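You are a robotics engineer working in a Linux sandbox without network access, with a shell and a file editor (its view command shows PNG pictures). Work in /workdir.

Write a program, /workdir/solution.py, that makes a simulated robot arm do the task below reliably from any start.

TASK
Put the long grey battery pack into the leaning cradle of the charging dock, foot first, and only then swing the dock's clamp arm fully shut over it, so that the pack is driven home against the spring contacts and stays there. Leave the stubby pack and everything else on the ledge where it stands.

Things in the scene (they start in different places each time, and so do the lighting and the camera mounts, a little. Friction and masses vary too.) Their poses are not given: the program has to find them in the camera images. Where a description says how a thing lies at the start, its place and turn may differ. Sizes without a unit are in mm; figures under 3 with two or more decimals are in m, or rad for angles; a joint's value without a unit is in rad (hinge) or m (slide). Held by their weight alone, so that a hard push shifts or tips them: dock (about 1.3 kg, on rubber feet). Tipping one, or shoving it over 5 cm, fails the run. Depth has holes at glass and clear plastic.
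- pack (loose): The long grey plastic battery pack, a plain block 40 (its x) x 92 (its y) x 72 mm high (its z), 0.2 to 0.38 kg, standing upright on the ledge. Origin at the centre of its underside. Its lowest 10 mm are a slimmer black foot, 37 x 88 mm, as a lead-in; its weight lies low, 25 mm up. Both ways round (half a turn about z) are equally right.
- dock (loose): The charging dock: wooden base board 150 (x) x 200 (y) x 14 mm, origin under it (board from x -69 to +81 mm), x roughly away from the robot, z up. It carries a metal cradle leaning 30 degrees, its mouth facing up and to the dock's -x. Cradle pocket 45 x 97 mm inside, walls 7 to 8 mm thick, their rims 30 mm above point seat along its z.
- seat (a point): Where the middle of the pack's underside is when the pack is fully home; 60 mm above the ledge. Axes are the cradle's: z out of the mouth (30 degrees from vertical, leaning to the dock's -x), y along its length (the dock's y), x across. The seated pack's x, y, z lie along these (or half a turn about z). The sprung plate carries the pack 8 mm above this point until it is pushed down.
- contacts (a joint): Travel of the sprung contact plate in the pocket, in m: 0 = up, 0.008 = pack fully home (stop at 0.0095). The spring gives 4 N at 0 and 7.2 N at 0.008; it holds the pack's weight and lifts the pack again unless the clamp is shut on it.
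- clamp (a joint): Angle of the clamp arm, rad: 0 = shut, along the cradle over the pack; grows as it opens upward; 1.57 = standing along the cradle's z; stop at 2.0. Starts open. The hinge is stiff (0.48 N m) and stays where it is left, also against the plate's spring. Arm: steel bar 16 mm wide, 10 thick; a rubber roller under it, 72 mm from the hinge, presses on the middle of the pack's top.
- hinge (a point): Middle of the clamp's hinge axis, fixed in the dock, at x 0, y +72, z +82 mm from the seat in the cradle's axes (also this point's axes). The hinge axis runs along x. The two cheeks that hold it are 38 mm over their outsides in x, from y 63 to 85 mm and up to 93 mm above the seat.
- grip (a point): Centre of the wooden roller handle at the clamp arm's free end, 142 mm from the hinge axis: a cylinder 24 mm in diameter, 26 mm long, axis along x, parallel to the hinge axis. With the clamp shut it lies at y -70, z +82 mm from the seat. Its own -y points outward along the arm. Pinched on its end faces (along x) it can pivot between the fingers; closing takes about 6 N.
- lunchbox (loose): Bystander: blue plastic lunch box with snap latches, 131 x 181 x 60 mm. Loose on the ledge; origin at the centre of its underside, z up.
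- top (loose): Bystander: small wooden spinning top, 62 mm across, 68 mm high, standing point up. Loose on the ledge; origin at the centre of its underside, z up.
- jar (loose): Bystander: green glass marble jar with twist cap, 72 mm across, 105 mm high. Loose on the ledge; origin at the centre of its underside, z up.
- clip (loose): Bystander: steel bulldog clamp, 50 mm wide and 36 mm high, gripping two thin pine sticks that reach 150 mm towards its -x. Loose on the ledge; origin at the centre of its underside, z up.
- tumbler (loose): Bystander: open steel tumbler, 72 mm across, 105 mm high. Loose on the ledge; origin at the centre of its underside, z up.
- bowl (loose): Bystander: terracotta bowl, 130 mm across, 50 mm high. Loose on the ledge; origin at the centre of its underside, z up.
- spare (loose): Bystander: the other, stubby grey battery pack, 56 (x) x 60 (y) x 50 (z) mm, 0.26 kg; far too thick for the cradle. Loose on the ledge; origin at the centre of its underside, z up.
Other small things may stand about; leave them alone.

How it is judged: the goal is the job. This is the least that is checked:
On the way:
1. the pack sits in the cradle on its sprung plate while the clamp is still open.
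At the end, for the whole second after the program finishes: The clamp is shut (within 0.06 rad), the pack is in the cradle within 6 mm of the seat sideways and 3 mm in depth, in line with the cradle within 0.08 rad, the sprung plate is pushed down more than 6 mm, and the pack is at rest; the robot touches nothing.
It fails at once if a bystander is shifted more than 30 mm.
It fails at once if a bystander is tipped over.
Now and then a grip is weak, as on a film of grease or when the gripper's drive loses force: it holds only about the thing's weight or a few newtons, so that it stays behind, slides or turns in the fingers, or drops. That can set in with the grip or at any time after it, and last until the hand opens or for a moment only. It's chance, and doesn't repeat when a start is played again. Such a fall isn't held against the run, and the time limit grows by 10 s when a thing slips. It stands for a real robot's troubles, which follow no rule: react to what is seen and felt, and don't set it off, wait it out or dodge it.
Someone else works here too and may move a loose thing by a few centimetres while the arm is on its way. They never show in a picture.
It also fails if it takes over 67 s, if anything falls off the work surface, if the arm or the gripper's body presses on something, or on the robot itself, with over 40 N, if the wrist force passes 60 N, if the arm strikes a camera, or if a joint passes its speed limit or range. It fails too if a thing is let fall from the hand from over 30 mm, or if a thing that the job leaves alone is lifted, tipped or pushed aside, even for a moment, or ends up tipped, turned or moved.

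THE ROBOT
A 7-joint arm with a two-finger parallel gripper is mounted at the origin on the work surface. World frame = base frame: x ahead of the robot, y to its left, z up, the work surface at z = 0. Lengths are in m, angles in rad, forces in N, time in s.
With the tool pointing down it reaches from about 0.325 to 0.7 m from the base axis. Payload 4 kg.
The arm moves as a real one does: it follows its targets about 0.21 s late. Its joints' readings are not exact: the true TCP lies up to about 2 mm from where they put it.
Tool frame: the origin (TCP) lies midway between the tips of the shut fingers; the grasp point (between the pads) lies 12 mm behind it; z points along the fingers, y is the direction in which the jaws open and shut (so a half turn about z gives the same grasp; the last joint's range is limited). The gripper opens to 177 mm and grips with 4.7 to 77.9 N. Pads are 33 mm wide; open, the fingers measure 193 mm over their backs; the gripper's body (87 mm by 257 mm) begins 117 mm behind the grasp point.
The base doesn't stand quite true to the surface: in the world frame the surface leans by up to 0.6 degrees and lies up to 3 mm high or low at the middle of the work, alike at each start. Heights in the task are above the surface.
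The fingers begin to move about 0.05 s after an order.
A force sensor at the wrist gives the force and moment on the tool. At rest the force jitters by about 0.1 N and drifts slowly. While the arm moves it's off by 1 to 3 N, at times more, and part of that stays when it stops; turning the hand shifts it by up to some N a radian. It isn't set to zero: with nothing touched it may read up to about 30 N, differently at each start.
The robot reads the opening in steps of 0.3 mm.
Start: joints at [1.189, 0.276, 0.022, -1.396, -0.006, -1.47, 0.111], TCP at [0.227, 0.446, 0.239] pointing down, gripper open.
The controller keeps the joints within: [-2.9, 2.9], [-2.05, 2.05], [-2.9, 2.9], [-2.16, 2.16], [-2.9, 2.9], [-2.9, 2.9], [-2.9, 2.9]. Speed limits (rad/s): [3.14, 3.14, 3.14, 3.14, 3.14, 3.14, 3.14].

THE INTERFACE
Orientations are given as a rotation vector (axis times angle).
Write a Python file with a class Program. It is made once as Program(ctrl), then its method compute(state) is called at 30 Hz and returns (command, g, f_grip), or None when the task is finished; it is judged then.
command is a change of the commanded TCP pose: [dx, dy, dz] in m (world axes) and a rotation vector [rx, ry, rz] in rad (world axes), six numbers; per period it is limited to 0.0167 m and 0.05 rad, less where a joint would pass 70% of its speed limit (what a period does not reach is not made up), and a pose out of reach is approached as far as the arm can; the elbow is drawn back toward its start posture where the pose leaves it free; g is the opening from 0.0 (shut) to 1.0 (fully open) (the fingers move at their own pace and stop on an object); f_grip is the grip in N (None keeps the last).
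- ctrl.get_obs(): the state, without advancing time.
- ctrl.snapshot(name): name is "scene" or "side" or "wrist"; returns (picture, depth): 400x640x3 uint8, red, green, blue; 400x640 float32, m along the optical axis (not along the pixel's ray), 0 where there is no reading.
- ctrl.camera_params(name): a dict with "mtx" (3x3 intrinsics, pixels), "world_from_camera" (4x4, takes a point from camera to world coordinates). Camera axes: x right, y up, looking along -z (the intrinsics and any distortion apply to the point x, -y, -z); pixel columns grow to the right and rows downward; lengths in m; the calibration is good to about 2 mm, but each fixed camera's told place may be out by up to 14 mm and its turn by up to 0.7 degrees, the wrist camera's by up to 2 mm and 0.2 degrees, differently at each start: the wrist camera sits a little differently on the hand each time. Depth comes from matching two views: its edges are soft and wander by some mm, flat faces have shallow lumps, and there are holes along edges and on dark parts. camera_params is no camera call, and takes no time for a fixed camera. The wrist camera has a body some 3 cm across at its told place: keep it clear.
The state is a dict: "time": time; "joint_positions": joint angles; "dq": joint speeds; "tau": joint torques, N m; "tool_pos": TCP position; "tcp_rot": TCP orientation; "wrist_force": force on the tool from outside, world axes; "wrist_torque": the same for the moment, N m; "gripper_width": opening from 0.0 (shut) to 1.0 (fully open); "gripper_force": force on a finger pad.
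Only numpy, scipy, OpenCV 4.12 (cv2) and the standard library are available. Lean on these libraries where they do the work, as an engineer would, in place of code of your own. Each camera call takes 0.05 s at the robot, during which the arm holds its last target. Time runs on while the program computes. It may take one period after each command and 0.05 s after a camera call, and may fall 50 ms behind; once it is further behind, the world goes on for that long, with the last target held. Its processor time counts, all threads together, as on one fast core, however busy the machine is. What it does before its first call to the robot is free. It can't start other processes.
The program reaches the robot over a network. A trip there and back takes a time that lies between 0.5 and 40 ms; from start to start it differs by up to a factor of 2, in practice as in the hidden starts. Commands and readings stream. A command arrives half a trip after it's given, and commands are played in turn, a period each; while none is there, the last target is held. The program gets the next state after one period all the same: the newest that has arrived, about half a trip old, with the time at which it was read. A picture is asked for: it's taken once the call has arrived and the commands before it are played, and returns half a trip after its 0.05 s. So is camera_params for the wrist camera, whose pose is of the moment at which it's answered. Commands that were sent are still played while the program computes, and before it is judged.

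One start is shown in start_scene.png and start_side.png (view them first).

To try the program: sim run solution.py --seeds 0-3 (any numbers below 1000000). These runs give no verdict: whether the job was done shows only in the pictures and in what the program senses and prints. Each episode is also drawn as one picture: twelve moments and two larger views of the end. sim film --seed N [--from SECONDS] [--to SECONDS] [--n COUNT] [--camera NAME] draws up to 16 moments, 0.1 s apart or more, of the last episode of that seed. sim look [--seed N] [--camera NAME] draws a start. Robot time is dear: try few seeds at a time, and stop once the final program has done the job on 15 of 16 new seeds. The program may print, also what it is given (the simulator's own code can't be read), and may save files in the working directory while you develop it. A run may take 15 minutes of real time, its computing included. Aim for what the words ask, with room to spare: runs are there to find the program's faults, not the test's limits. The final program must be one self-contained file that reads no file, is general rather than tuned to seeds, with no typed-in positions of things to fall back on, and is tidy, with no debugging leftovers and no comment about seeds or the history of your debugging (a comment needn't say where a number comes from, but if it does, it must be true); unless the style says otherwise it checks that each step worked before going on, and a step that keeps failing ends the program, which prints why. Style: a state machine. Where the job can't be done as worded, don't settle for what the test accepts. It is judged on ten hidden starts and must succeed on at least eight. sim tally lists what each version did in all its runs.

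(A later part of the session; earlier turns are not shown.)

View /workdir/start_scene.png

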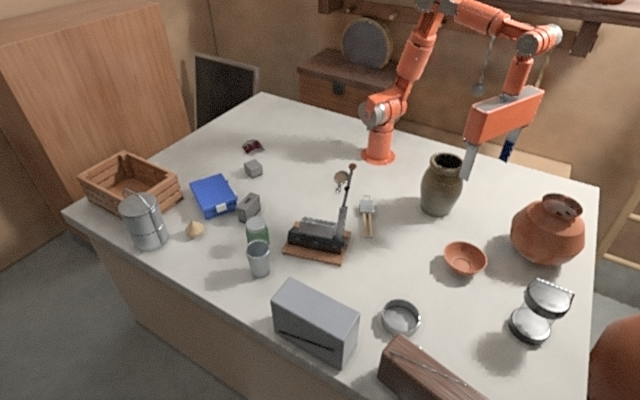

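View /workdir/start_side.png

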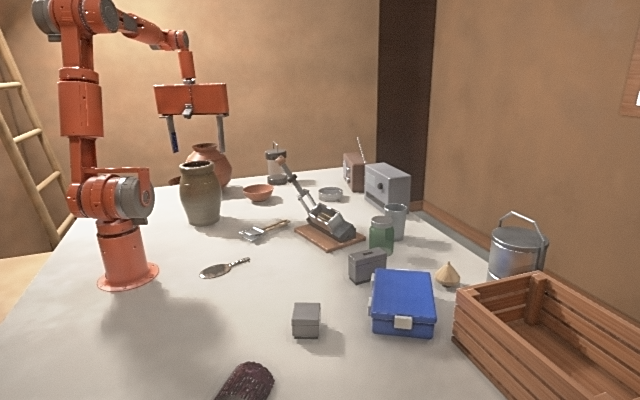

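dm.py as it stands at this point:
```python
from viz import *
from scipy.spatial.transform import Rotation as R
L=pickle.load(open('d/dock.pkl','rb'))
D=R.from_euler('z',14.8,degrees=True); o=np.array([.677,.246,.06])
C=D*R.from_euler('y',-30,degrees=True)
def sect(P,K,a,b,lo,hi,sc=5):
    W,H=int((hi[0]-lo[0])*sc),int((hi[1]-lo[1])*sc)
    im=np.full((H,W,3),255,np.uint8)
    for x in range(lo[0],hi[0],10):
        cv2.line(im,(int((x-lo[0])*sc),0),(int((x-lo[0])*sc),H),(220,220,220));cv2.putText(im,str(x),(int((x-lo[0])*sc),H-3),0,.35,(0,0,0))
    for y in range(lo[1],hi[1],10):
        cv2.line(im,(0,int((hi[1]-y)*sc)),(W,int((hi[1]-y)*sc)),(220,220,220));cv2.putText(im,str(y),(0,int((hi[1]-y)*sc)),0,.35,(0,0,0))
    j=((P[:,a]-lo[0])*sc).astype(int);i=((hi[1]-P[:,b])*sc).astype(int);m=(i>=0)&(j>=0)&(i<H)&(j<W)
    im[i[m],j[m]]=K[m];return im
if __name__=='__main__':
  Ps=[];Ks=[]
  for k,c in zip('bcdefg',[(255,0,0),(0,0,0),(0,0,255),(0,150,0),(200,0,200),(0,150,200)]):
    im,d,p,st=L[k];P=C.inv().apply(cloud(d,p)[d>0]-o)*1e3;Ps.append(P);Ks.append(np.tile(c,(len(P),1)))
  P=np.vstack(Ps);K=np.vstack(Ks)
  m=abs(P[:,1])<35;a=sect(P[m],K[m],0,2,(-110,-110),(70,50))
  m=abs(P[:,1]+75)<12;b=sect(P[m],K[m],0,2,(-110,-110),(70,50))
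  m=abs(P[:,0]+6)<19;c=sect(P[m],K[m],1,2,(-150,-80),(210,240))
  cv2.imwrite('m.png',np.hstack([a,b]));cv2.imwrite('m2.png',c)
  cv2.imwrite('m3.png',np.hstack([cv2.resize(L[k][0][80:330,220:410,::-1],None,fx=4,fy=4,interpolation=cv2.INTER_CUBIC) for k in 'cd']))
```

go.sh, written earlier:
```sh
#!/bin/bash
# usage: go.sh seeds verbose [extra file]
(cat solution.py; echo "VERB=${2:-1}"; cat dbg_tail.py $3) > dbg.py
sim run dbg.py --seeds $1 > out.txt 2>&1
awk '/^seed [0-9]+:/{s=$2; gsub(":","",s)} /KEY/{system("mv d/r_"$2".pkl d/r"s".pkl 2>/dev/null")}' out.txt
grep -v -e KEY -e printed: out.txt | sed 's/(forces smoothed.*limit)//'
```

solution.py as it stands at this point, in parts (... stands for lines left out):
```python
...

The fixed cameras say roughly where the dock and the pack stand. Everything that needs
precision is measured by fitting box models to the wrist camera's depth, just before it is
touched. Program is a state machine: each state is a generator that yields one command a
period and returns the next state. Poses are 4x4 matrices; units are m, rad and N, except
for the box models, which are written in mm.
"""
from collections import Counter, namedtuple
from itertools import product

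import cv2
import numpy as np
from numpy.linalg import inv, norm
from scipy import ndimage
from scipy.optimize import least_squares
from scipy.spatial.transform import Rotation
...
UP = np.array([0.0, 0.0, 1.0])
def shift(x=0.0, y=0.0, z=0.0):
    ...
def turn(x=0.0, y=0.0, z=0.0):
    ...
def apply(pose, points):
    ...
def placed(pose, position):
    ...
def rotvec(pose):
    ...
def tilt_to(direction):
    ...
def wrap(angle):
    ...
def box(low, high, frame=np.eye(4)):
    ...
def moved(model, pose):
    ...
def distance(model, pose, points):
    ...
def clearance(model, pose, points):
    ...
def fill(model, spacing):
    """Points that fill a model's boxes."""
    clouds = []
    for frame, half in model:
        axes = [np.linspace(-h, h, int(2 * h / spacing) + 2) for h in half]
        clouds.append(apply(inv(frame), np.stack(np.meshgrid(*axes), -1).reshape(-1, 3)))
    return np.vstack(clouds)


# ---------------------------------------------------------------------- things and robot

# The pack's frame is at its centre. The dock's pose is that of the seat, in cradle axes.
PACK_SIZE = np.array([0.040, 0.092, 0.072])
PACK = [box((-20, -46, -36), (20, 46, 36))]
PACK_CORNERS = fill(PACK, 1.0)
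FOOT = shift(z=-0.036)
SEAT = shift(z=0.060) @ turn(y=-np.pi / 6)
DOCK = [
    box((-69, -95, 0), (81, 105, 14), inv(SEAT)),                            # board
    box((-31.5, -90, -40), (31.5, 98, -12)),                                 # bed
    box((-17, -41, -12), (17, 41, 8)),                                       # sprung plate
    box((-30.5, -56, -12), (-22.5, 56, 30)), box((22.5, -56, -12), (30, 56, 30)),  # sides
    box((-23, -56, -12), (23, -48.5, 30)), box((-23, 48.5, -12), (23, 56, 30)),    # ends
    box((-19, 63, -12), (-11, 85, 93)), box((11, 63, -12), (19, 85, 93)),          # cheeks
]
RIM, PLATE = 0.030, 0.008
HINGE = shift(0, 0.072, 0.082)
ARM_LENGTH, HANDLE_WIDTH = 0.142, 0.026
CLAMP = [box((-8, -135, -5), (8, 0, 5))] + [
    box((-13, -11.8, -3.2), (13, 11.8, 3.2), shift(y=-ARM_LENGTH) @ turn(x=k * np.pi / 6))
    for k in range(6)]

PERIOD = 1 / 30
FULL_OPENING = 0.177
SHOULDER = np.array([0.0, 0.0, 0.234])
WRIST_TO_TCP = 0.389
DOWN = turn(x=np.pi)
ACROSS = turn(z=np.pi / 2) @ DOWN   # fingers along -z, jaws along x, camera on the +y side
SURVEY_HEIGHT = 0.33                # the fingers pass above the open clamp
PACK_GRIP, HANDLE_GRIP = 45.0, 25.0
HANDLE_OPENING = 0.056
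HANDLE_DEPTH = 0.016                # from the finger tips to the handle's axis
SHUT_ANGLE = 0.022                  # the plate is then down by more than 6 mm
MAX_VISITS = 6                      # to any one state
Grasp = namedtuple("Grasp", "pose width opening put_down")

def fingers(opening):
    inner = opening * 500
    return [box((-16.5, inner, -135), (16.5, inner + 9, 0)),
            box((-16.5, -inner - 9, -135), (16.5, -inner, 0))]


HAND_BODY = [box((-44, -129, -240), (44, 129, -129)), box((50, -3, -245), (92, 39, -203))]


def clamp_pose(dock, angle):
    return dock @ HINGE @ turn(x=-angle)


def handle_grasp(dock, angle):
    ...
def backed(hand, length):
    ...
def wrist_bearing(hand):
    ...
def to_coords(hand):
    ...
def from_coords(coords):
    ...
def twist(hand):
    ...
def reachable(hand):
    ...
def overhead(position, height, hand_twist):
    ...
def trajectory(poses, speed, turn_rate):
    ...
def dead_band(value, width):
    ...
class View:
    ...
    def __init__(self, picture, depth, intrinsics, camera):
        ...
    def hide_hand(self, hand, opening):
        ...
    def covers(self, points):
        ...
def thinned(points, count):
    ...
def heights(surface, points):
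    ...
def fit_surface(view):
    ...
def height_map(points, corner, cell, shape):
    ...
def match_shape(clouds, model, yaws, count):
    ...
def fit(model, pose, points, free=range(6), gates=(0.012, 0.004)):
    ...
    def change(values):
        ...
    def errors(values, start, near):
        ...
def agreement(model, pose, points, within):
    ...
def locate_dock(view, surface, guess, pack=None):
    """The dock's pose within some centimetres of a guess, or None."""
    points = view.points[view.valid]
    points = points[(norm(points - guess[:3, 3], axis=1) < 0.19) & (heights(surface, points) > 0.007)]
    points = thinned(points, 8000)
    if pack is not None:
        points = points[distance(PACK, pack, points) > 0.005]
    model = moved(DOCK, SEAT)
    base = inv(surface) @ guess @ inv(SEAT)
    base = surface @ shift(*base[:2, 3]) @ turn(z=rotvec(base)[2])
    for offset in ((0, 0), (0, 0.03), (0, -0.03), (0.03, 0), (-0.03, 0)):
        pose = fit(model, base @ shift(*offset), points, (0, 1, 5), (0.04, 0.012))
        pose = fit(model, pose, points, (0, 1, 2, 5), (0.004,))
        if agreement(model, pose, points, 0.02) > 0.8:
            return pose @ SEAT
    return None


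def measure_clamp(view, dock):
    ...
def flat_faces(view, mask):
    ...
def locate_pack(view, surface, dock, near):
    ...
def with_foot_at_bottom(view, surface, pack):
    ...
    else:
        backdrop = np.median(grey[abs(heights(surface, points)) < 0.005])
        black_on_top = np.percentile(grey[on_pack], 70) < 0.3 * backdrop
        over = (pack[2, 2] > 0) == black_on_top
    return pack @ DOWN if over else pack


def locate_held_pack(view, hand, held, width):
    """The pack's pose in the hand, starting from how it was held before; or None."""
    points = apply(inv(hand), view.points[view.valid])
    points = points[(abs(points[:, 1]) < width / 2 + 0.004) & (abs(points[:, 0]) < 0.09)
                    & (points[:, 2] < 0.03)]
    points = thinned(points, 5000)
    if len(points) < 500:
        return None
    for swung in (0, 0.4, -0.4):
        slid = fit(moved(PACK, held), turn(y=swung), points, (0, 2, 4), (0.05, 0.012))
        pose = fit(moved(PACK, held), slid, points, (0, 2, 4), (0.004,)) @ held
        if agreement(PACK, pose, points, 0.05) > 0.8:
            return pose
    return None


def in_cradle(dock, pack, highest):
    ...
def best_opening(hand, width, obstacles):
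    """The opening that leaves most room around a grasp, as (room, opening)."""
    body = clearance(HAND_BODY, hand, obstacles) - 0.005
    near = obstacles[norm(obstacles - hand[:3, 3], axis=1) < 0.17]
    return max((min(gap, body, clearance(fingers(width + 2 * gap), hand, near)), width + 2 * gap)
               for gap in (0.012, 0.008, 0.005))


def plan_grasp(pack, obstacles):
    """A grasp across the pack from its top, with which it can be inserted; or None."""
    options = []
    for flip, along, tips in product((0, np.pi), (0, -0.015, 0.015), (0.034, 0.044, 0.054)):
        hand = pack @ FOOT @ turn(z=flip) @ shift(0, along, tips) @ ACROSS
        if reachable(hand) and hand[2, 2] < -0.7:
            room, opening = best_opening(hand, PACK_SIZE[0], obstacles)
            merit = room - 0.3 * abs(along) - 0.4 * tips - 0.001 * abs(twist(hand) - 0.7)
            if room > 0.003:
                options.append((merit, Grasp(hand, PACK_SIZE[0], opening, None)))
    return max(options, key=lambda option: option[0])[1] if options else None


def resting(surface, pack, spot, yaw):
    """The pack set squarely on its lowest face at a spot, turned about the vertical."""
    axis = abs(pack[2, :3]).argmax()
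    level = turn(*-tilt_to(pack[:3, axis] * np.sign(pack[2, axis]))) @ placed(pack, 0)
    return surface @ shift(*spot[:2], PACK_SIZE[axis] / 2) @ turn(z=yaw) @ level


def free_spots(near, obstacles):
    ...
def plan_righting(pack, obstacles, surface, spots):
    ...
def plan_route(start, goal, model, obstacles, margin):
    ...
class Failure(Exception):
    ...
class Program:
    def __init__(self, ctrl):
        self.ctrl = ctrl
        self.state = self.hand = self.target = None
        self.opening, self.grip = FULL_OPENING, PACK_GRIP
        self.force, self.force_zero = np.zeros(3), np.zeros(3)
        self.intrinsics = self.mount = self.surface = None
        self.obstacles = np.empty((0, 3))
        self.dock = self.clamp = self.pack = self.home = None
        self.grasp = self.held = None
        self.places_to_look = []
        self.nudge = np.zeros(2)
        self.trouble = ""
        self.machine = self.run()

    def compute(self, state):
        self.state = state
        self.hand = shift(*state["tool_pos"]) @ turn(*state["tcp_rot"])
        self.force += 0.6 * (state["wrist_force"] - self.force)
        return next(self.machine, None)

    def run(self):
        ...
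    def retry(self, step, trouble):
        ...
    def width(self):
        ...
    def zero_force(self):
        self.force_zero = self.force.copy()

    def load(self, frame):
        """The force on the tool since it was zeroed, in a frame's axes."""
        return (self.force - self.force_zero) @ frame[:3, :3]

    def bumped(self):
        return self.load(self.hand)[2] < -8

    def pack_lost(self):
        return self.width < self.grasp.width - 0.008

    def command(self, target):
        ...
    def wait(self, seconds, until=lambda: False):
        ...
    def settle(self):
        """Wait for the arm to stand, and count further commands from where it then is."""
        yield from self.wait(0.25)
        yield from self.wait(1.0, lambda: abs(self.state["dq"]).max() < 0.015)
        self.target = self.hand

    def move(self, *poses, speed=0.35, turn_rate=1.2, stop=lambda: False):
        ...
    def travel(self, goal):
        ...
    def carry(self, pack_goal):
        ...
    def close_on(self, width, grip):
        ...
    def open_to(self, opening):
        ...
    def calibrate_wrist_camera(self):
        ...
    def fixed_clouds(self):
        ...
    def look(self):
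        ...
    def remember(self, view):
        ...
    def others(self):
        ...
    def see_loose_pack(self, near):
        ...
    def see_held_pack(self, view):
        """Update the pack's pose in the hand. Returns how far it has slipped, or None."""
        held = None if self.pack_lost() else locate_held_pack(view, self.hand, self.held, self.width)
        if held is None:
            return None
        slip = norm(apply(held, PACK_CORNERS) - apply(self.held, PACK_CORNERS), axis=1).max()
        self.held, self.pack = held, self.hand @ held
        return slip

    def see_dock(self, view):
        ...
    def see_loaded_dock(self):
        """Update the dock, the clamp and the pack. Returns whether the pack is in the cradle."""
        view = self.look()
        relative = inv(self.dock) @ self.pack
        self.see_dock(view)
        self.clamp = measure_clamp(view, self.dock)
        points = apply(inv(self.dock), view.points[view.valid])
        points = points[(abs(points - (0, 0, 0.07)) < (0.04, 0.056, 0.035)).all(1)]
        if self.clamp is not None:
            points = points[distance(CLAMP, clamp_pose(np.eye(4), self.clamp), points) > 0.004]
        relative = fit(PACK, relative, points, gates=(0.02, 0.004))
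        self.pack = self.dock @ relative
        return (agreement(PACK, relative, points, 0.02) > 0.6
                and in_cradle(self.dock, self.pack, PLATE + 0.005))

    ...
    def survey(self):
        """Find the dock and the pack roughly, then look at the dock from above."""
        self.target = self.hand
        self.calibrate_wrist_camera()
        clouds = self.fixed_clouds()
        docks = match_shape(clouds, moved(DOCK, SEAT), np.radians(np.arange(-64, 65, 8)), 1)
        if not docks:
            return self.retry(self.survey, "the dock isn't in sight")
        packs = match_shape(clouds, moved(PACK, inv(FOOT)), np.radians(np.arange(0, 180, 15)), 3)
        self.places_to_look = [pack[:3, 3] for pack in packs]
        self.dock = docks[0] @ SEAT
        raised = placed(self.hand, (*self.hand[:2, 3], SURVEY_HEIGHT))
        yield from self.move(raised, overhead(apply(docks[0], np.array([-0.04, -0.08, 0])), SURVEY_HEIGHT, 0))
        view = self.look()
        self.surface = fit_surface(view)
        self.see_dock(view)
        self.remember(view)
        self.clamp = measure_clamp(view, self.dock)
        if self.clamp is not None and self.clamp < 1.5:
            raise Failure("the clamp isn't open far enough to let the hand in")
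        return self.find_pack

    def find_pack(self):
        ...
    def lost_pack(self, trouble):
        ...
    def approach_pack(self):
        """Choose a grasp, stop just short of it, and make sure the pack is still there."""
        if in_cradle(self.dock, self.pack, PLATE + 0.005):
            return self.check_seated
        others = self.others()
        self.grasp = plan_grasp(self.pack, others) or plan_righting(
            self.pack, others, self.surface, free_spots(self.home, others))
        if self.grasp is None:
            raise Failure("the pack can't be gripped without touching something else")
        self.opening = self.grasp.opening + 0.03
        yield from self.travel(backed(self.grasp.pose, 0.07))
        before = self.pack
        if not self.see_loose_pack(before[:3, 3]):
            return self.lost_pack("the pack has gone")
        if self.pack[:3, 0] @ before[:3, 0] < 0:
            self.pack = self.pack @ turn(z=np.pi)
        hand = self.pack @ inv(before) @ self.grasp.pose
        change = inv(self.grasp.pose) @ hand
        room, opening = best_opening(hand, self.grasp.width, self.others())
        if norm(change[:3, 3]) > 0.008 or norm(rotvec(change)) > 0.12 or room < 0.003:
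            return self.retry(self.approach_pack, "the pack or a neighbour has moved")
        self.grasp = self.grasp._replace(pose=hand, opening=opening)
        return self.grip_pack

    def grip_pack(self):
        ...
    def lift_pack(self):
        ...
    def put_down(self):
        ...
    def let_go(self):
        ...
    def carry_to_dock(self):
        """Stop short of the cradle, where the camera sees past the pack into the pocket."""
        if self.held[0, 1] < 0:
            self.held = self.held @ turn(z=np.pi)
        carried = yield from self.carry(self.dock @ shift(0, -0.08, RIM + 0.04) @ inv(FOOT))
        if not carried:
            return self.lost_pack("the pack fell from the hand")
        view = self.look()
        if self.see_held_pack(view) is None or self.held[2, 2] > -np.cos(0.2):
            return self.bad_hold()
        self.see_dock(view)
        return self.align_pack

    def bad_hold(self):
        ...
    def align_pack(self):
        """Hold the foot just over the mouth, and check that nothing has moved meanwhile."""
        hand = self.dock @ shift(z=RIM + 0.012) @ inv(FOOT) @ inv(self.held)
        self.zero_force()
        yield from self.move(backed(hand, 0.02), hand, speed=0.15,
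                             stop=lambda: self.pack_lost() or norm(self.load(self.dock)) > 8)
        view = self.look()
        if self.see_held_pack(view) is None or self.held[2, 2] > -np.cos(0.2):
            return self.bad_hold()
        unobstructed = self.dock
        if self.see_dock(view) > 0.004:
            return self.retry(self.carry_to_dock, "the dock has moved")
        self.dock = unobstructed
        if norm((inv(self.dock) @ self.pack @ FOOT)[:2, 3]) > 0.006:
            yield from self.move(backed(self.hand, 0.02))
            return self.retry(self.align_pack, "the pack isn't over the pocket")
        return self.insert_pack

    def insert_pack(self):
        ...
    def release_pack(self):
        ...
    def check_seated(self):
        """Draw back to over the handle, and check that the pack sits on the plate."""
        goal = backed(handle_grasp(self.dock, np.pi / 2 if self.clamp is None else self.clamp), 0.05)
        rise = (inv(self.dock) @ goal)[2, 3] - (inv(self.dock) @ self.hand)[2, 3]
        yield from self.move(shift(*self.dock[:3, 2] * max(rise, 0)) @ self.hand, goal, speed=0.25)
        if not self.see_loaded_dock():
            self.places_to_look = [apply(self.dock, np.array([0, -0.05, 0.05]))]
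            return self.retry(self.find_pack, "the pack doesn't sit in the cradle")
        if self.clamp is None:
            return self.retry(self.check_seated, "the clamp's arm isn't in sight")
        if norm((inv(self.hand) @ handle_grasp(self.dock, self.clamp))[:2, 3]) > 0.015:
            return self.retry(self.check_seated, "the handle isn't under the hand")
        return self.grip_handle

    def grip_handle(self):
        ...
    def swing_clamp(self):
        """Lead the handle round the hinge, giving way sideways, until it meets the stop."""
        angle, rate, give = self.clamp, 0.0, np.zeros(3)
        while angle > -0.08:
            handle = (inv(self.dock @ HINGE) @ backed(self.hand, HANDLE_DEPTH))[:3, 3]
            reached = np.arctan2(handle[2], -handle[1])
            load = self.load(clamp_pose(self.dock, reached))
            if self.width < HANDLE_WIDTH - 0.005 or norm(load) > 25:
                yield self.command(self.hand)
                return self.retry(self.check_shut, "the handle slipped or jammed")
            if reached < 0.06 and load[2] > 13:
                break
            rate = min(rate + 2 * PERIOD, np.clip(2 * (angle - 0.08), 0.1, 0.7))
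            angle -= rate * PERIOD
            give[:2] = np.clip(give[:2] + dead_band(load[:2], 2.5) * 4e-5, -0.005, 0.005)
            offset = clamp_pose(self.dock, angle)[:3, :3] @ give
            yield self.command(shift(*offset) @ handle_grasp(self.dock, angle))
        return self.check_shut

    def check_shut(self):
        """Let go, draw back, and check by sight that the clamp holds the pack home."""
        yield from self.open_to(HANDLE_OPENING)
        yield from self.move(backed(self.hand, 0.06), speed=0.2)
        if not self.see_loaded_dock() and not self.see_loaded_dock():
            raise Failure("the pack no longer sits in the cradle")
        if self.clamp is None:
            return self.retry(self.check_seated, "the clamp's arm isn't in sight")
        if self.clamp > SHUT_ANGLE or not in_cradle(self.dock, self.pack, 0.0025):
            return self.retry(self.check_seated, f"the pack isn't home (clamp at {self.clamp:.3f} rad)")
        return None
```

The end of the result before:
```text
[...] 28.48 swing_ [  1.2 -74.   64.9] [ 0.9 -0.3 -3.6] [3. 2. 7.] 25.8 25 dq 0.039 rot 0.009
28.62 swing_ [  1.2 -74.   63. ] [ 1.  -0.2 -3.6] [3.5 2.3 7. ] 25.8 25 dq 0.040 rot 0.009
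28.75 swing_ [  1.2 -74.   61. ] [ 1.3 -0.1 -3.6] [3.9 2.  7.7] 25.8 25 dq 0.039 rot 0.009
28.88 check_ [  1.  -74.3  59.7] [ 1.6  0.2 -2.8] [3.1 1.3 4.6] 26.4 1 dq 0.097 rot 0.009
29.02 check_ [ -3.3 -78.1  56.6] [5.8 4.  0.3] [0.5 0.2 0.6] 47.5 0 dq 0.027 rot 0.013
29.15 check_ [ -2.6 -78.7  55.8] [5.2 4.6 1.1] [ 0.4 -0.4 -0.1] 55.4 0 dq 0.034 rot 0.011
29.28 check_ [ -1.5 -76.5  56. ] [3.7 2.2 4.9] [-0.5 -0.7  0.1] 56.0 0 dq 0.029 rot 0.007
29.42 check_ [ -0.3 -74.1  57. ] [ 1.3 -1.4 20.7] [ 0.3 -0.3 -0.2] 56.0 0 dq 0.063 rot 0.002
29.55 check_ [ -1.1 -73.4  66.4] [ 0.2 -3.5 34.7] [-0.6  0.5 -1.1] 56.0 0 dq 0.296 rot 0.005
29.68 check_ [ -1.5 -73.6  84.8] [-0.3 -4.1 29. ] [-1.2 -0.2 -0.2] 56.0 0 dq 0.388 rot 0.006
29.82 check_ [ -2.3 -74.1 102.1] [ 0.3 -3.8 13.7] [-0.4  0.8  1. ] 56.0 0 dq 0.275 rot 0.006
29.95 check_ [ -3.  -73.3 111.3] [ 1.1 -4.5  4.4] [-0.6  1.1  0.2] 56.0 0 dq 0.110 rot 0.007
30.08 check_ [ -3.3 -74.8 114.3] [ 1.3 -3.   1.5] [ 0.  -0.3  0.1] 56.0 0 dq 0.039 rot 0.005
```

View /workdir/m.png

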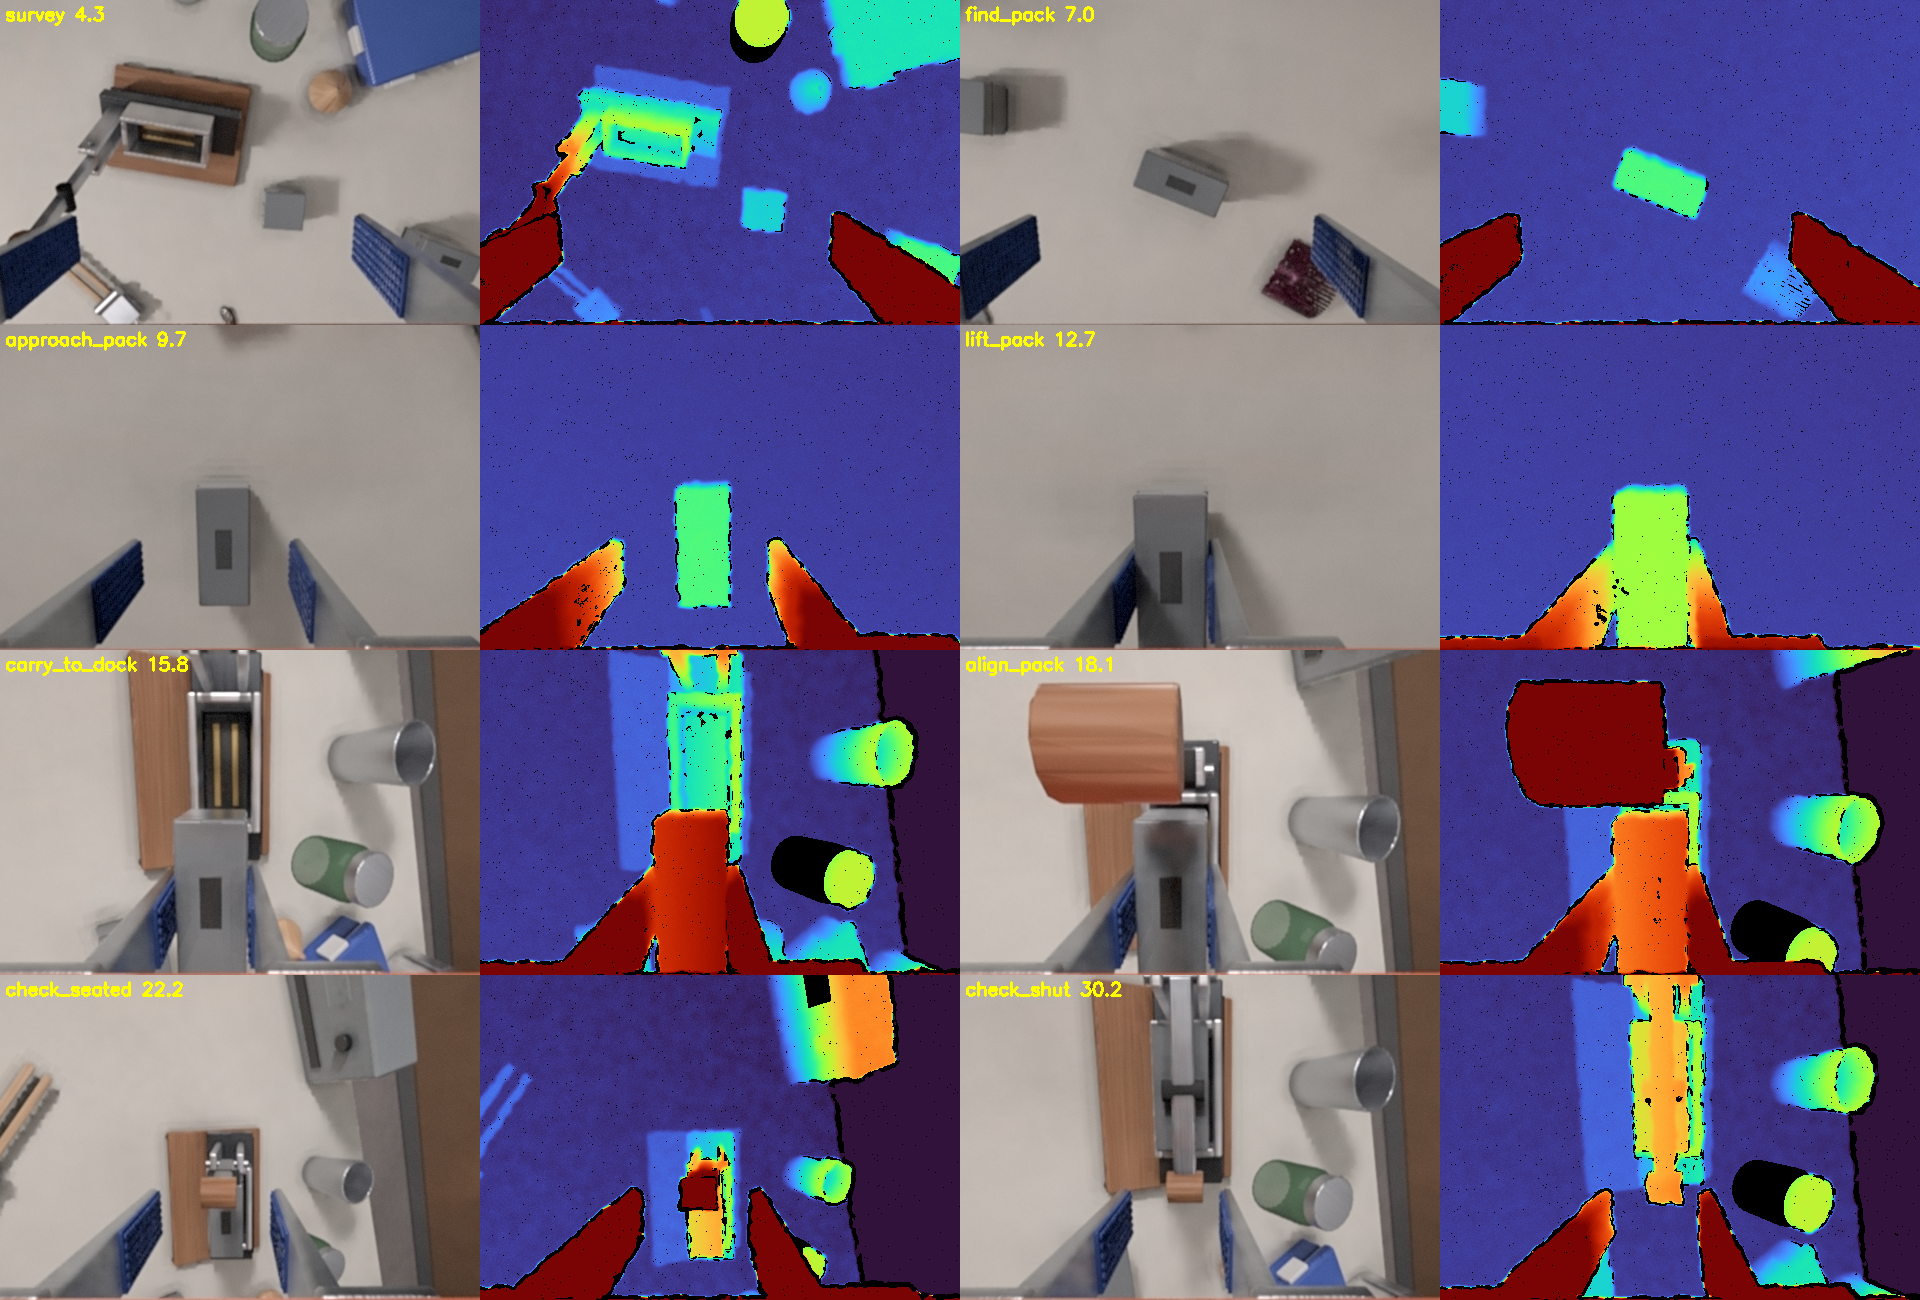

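```bash
cd /workdir; cat > t2.py <<'E'
import pickle,sys
from solution import *
from dm import sect
V,Q=pickle.load(open(f'd/r{sys.argv[1]}.pkl','rb'))
D=[v for v in V if v['n']=='align_pack'][-1]['dock'];Ps=[];Ks=[]
for n,c in(('carry_to_dock',(0,0,0)),('check_seated',(255,0,0)),('check_shut',(0,0,255))):
    v=[v for v in V if v['n']==n][-1];w=View(v['im'],v['d'],v['K'],v['cam']);w.hide_hand(v['hand'],v['w'])
    P=apply(inv(D),w.points[w.valid])*1e3;Ps.append(P);Ks.append(np.tile(c,(len(P),1)))
P=np.vstack(Ps);K=np.vstack(Ks)
m=abs(P[:,0])<19;a=sect(P[m],K[m],1,2,(-120,-30),(120,110),4)
m=abs(P[:,0]-26)<3;b=sect(P[m],K[m],1,2,(-120,-30),(120,110),4)
B=apply(SEAT,P/1e3)*1e3;m=abs(B[:,0]+52)<10;c=sect(B[m],K[m],1,2,(-120,-30),(120,110),4)
m=abs(P[:,1])<40;d=sect(P[m],K[m],0,2,(-120,-30),(120,110),4)
cv2.imwrite('m.png',np.vstack([np.hstack([a,b]),np.hstack([c,d])]))
S=[q for q in Q if q['n']=='swing_clamp']
for q in S[::8]: print(((q['wrist_force']-S[0]['wrist_force'])@D[:3,:3]).round(1),((q['wrist_torque']-S[0]['wrist_torque'])@D[:3,:3]).round(2))
E
python3 t2.py 0
```

View /workdir/m.png

```text
[0. 0. 0.] [0. 0. 0.]
[1.  0.4 3.2] [ 0.08 -0.17 -0.35]
[0.7 6.6 2.5] [ 1.97 -0.22 -0.05]
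[-1.6  4.2 12. ] [1.4  0.48 0.  ]
[-0.5  2.6  7.7] [1.22 0.16 0.01]
[-0.3  4.3  3.9] [1.44 0.09 0.05]
[0.3 5.6 3.1] [ 1.69 -0.28  0.09]
[2.8 5.2 4. ] [ 1.61 -0.76  0.08]
[3.8 3.9 4.1] [ 1.4  -0.87  0.07]
[2.7 4.5 4.1] [ 1.35 -0.75  0.08]
[2.5 3.4 4.1] [ 1.31 -0.6   0.08]
[2.1 3.8 4.4] [ 1.33 -0.52  0.09]
[1.8 4.5 4. ] [ 1.37 -0.46  0.07]
[2.  4.  4.6] [ 1.27 -0.45  0.09]
[1.7 2.6 5.7] [ 1.   -0.49  0.07]
[1.8 2.8 6.1] [ 1.03 -0.46  0.07]
[2.5 2.8 6.4] [ 1.02 -0.54  0.08]
[3.4 2.7 6.7] [ 1.03 -0.73  0.07]
```

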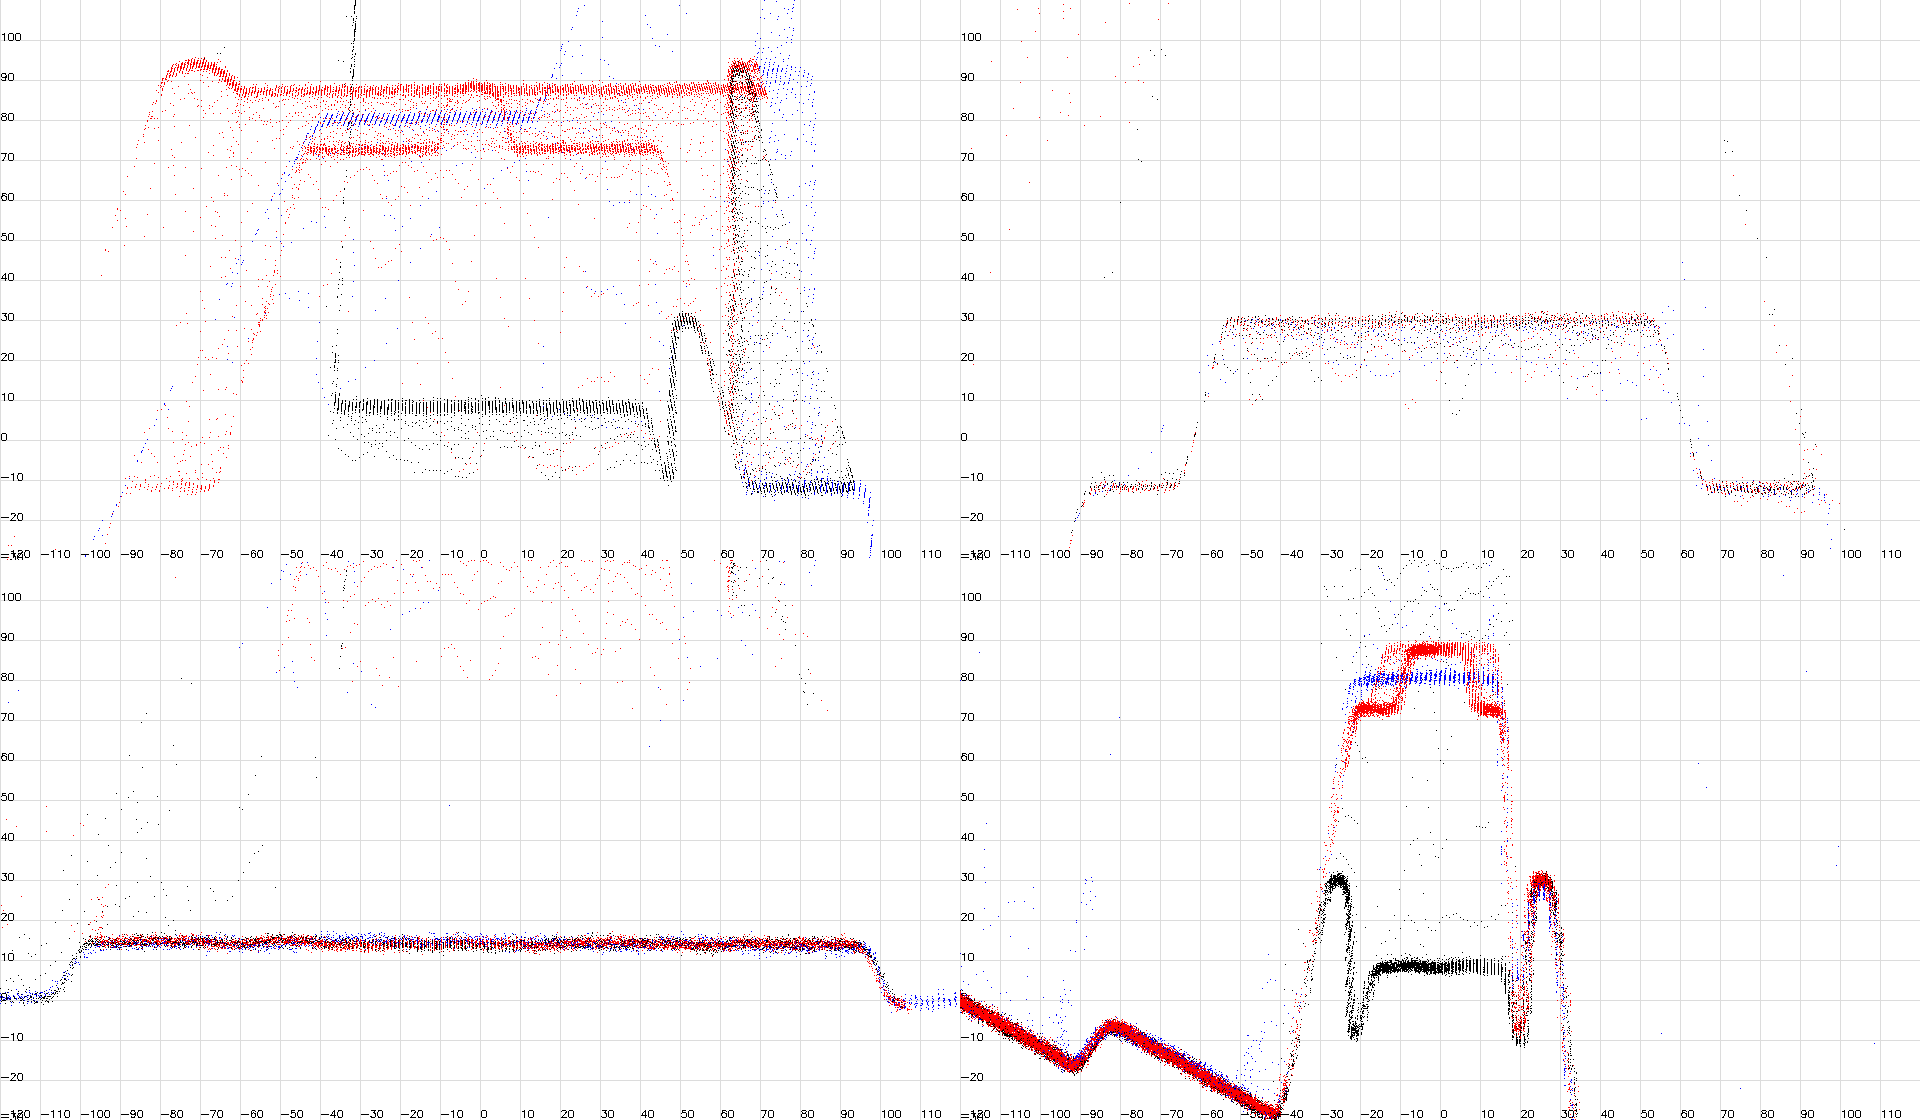

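```bash
cd /workdir; cat > ed.py <<'E'
def edit(*pairs):
    s=open('solution.py').read()
    for a,b in pairs:
        assert s.count(a)>=1,a
        s=s.replace(a,b)
    open('solution.py','w').write(s)
E
python3 - <<'E'
from ed import edit
edit(
("box((-69, -95, 0), (81, 105, 14), inv(SEAT)),  ","box((-69, -100, 0), (81, 100, 14), inv(SEAT)), "),
("    for k in range(6)]\n","    for k in range(6)]\nOPEN_CLAMP_ZONE = [box((-30, 54, -12), (30, 160, 240))]\nCLAMP_SWEEP = [box((-16, -90, 65), (16, 58, 240))]\n"),
("box((-44, -129, -240), (44, 129, -129)), box((50, -3, -245), (92, 39, -203))","box((-62, -129, -240), (30, 129, -129)), box((52, -1, -243), (90, 37, -205))"),
("""    points = thinned(points, 8000)
    if pack""","""    points = thinned(points, 10000)
    points = points[distance(CLAMP_SWEEP, guess, points) > 0]
    if pack"""),
("""        pose = fit(model, pose, points, (0, 1, 2, 5), (0.004,))
""","""        pose = fit(model, pose, points, (0, 2, 5), (0.006,))
        # The dock looks much the same all along y, so that direction is searched in full.
        pose = min((pose @ shift(y=y) for y in np.arange(-0.03, 0.031, 0.002)),
                   key=lambda slid: abs(distance(model, slid, points)).clip(max=0.003).sum())
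        pose = fit(model, pose, points, (0, 1, 2, 5), (0.004,))
"""),
("def locate_held_pack(view, hand, held, width):","def locate_held_pack(view, hand, held, width, dock):"),
("""    points = thinned(points, 5000)
""","""    points = thinned(points, 6000)
    points = points[distance(DOCK + OPEN_CLAMP_ZONE, inv(hand) @ dock, points) > 0.002]
"""),
("if agreement(PACK, pose, points, 0.05) > 0.8:","if agreement(PACK, pose, points, 0.02) > 0.7:"),
("""        held = None if self.pack_lost() else locate_held_pack(view, self.hand, self.held, self.width)
        if held is None:""","""        held = locate_held_pack(view, self.hand, self.held, self.width, self.dock)
        if held is None or self.pack_lost():"""),
("(0.034, 0.044, 0.054)","(0.040, 0.047, 0.054)"),
("""def resting(surface""","""def insertable(held, clamp):
    \"\"\"Whether a pack held like this goes in with the hand clear of the open clamp.\"\"\"
    hand = shift(z=PLATE) @ inv(held @ FOOT)
    arm = apply(clamp_pose(np.eye(4), clamp), fill(CLAMP, 0.01))
    return held[2, 2] < -np.cos(0.35) and clearance(HAND_BODY, hand, arm) > 0.009


def resting(surface"""),
("if self.see_held_pack(view) is None or self.held[2, 2] > -np.cos(0.2):","if self.see_held_pack(view) is None or not insertable(self.held, self.clamp):"),
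("def plan_grasp(pack, obstacles):","def plan_grasp(pack, obstacles, clamp):"),
("""        hand = pack @ FOOT @ turn(z=flip) @ shift(0, along, tips) @ ACROSS
        if reachable(hand) and hand[2, 2] < -0.7:""","""        hold = FOOT @ shift(0, along, tips) @ ACROSS
        hand = pack @ turn(z=flip) @ hold
        if reachable(hand) and hand[2, 2] < -0.7 and insertable(inv(hold), clamp):"""),
("(0, -0.015, 0.015), (0.040","(0, -0.015, 0.012), (0.040"),
("plan_grasp(self.pack, others)","plan_grasp(self.pack, others, self.clamp)"),
("""        yield from self.move(raised, overhead(apply(docks[0], np.array([-0.04, -0.08, 0])), SURVEY_HEIGHT, 0))
""","""        front = (docks[0] @ shift(x=-0.11))[:3, 3]
        yield from self.move(raised, overhead(front, SURVEY_HEIGHT, 0))
"""),
("""        if self.clamp is not None and self.clamp < 1.5:
            raise Failure("the clamp isn't open far enough to let the hand in")
""","""        if self.clamp is None:
            return self.retry(self.survey, "the clamp's arm isn't in sight")
        if self.clamp < 1.35:
            raise Failure("the clamp isn't open far enough to let the hand in")
"""),
("np.pi / 2 if self.clamp is None else self.clamp","self.clamp"),
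("""        self.clamp = measure_clamp(view, self.dock)
        points = apply""","""        self.clamp = measure_clamp(view, self.dock) or measure_clamp(self.look(), self.dock)
        if self.clamp is None:
            raise Failure("the clamp's arm isn't in sight")
        points = apply"""),
("""        if self.clamp is not None:
            points = points[distance(CLAMP""","""        points = points[distance(CLAMP"""),
("""        if self.clamp is None:
            return self.retry(self.check_seated, "the clamp's arm isn't in sight")
""",""),
("import Counter, namedtuple","import Counter, deque, namedtuple"),
("""        self.opening, self.grip = FULL_OPENING, PACK_GRIP
""","""        self.recent_hands = deque(maxlen=4)
        self.opening, self.grip = FULL_OPENING, PACK_GRIP
"""),
("""        self.force += 0.6""","""        self.recent_hands.append(self.hand)
        self.force += 0.6"""),
("""    def bumped(self):""","""    def standing(self):
        drift = inv(self.recent_hands[0]) @ self.hand
        return norm(drift[:3, 3]) < 0.0006 and norm(rotvec(drift)) < 0.002

    def bumped(self):"""),
("""self.wait(1.0, lambda: abs(self.state["dq"]).max() < 0.015)""","self.wait(1.0, self.standing)"),
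("while angle > -0.08:","while angle > -0.12:"),
("""            if reached < 0.06 and load[2] > 13:
                break
            rate = min(rate + 2 * PERIOD, np.clip(2 * (angle - 0.08), 0.1, 0.7))""","""            if reached < 0.06 and load[2] > 12:
                yield self.command(self.hand)
                break
            rate = min(rate + 0.8 * PERIOD, np.clip(2 * (angle + 0.02), 0.08, 0.55))"""),
("dead_band(load[:2], 2.5) * 4e-5","dead_band(load[:2], 2.0) * 5e-5"),
)
E
./go.sh 1-3
```

```text
seed 1: ran (31.21 s, 0.83 s of it while the program computed)
  peaks : {'wrist_N': 17.02, 'joint_speed': 0.35}
    3.0 survey dock [674.2 239.4  -1.2  -0.3   0.5  15.9] clamp 1.868 [0.89, '[-8.8 11.8  3.7 -0. ]']
    5.8 find_pack pack [ 458.7 -317.    39.4   -0.1    0.6   55.1] None [0.96]
    7.5 approach_pack pack [ 459.9 -314.7   39.3   -0.1    0.6   54.2] 0.064 [0.98]
    9.8 grip_pack load [ 0.2  0.1 -3.7] w 0.0399 []
    10.6 lift_pack held [0.2 0.  5.2] 0.003 w 0.0399 [0.99]
    14.6 carry_to_dock dock [677.8 236.2  -1.6  -0.3   0.5  15.7] clamp 1.868 [0.99, 0.94, '[ 2.1 -4.1 -1.7 -0.1]']
    16.0 align_pack held [0.  0.  5.2] 0.003 w 0.0399 [0.99, 0.87, '[ 0.7  0.  -0.4  0.5]']
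    17.8 insert_pack load [-0.4  0.1  3.3] w 0.0399 bodyclear 0.062 cam 0.032 []
    18.2 release_pack []
    20.3 check_seated dock [678.3 235.9  -1.1  -0.3   0.5  15.9] clamp 1.884 foot [-4.6  0.7  8.4 -0.3  0.5  0.1] [0.87, '[ 0.6 -0.5  0.3  0.2]', 0.96]
    22.3 grip_handle load [1.7 0.3 1.4] w 0.0258 []
    28.3 swing_clamp load [ 0.8 -5.6 12.2] w 0.0258 []
    29.7 check_shut dock [686.8 219.9  -1.4  -0.3   0.5  18.1] clamp 0.001 foot [-3.7  2.4  0.3 -0.1 -0.1 -0. ] [0.9, '[  3.2 -17.7  -2.2   1.9]', 0.9]
    Done: the pack is home and the clamp is shut.
    qmax [1.19 0.57 0.3  1.8  0.3  1.85 1.56]
seed 2: ran (33.8 s, 1.06 s of it while the program computed)
  peaks : {'wrist_N': 26.62, 'joint_speed': 0.66}; upsets: ['pack was moved 19 mm at 6.3 s']
    3.3 survey dock [510.3   8.    1.1  -0.4   0.3 -14. ] clamp 1.822 [0.88, '[ 5.2 -5.3 -1.8  2. ]']
    5.7 find_pack pack [ 489.1 -384.9   39.     0.5    0.6  168.1] None [0.96]
    8.0 s: the pack or a neighbour has moved; going on with approach_pack.
    8.0 approach_pack pack [ 507.6 -396.1   38.7    0.5    0.6  168.2] 0.064 [0.96]
    9.0 approach_pack pack [ 507.7 -396.2   38.7    0.5    0.6  167.5] 0.064 [0.98]
    11.3 grip_pack load [-0.1  0.3 -2.1] w 0.0399 []
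    12.3 lift_pack held [ 0.8 -0.   4.3] -0.002 w 0.0399 [0.99]
    16.5 carry_to_dock dock [513.2   4.3   1.1  -0.4   0.3 -14.1] clamp 1.822 [0.99, 0.92, '[ 3.2 -2.9 -1.8 -0.1]']
    18.1 align_pack held [ 0.7 -0.   4.1] -0.002 w 0.0399 [0.99, 0.85, '[ 0.6  0.7 -0.2  0.4]']
    19.9 insert_pack load [-0.5 -0.2  2.8] w 0.0399 bodyclear 0.058 cam 0.025 []
    20.2 release_pack []
    23.4 check_seated dock [513.3   4.3   2.   -0.4   0.3 -13.5] clamp 1.839 foot [-3.6  0.7  8.  -0.  -0.3  0.2] [0.87, '[ 0.5 -0.   0.8  0.5]', 0.97]
    25.4 grip_handle load [ 2.8  0.8 -2.2] w 0.0258 []
    30.8 swing_clamp load [ 0.6 -2.1 20. ] w 0.0258 []
    32.3 check_shut dock [513.6  -1.7   1.6  -0.4   0.3 -11.8] clamp 0.002 foot [-3.8  1.   0.5 -0.1 -0.4  0.3] [0.87, '[ 1.2 -5.7 -1.3  1.4]', 0.88]
    Done: the pack is home and the clamp is shut.
    qmax [2.27 0.7  1.85 2.16 0.57 1.68 1.88]
seed 3: ran (38.03 s, 0.93 s of it while the program computed)
  peaks : {'wrist_N': 22.42, 'joint_speed': 0.35}; upsets: ['pack was moved 25 mm at 4.4 s']
    3.1 survey dock [555.4 165.5  -0.8  -0.2   0.5  11.3] clamp 1.833 [0.88, '[-4.   7.4  1.3  2.9]']
    5.5 find_pack pack [ 542.5 -225.5   37.8    0.1    0.6   70.3] None [0.94]
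    7.3 approach_pack pack [ 543.6 -225.    38.     0.1    0.6   70.8] 0.064 [0.97]
    9.6 grip_pack load [-0.   0.2 -1.3] w 0.0399 []
    11.7 s: the pack slipped as it was lifted; going on with let_go.
    11.7 lift_pack held [ 0.1  0.  23.6] 0.001 w 0.0399 [0.95]
    13.5 let_go pack [ 543.7 -224.3   37.9    0.1    0.6   71.7] 0.064 [0.96]
    14.3 approach_pack pack [ 543.5 -224.9   37.9    0.1    0.6   71.8] 0.064 [0.97]
    16.5 grip_pack load [ 0.   0.2 -0.8] w 0.0399 []
    17.4 lift_pack held [0.6 0.  3.7] -0.002 w 0.0399 [0.99]
    21.4 carry_to_dock dock [557.8 163.2  -0.7  -0.2   0.5  11.2] clamp 1.833 [0.99, 0.95, '[ 1.7 -2.7 -0.8 -0.1]']
    23.1 align_pack held [0.8 0.  3.5] -0.002 w 0.0399 [0.99, 0.87, '[ 0.5 -0.1 -0.3  0.3]']
    25.0 insert_pack load [-0.4  0.7  3.9] w 0.0399 bodyclear 0.059 cam 0.027 []
    25.4 release_pack []
    27.6 check_seated dock [557.6 162.5  -0.8  -0.2   0.5  11.1] clamp 1.842 foot [-3.7  0.1  8.4  0.  -0.7 -0. ] [0.87, '[-0.4 -0.7  0.1 -0. ]', 0.96]
    29.6 grip_handle load [1.1 0.4 3. ] w 0.0258 []
    35.1 swing_clamp load [ 0.3 -1.2 19.3] w 0.0258 []
    36.6 check_shut dock [563.  151.6  -0.6  -0.2   0.5  13.5] clamp 0.005 foot [-2.9  1.6  0.7 -0.5 -0.3 -0.1] [0.89, '[  2.9 -11.8  -1.5   2. ]', 0.88]
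    Done: the pack is home and the clamp is shut.
    qmax [1.19 0.61 0.37 2.13 0.42 1.7  1.56]
seed 1 drawn, picture: /workdir/pics/film_32_1.png
seed 2 drawn, picture: /workdir/pics/film_32_2.png
seed 3 drawn, picture: /workdir/pics/film_32_3.png
3 run
```

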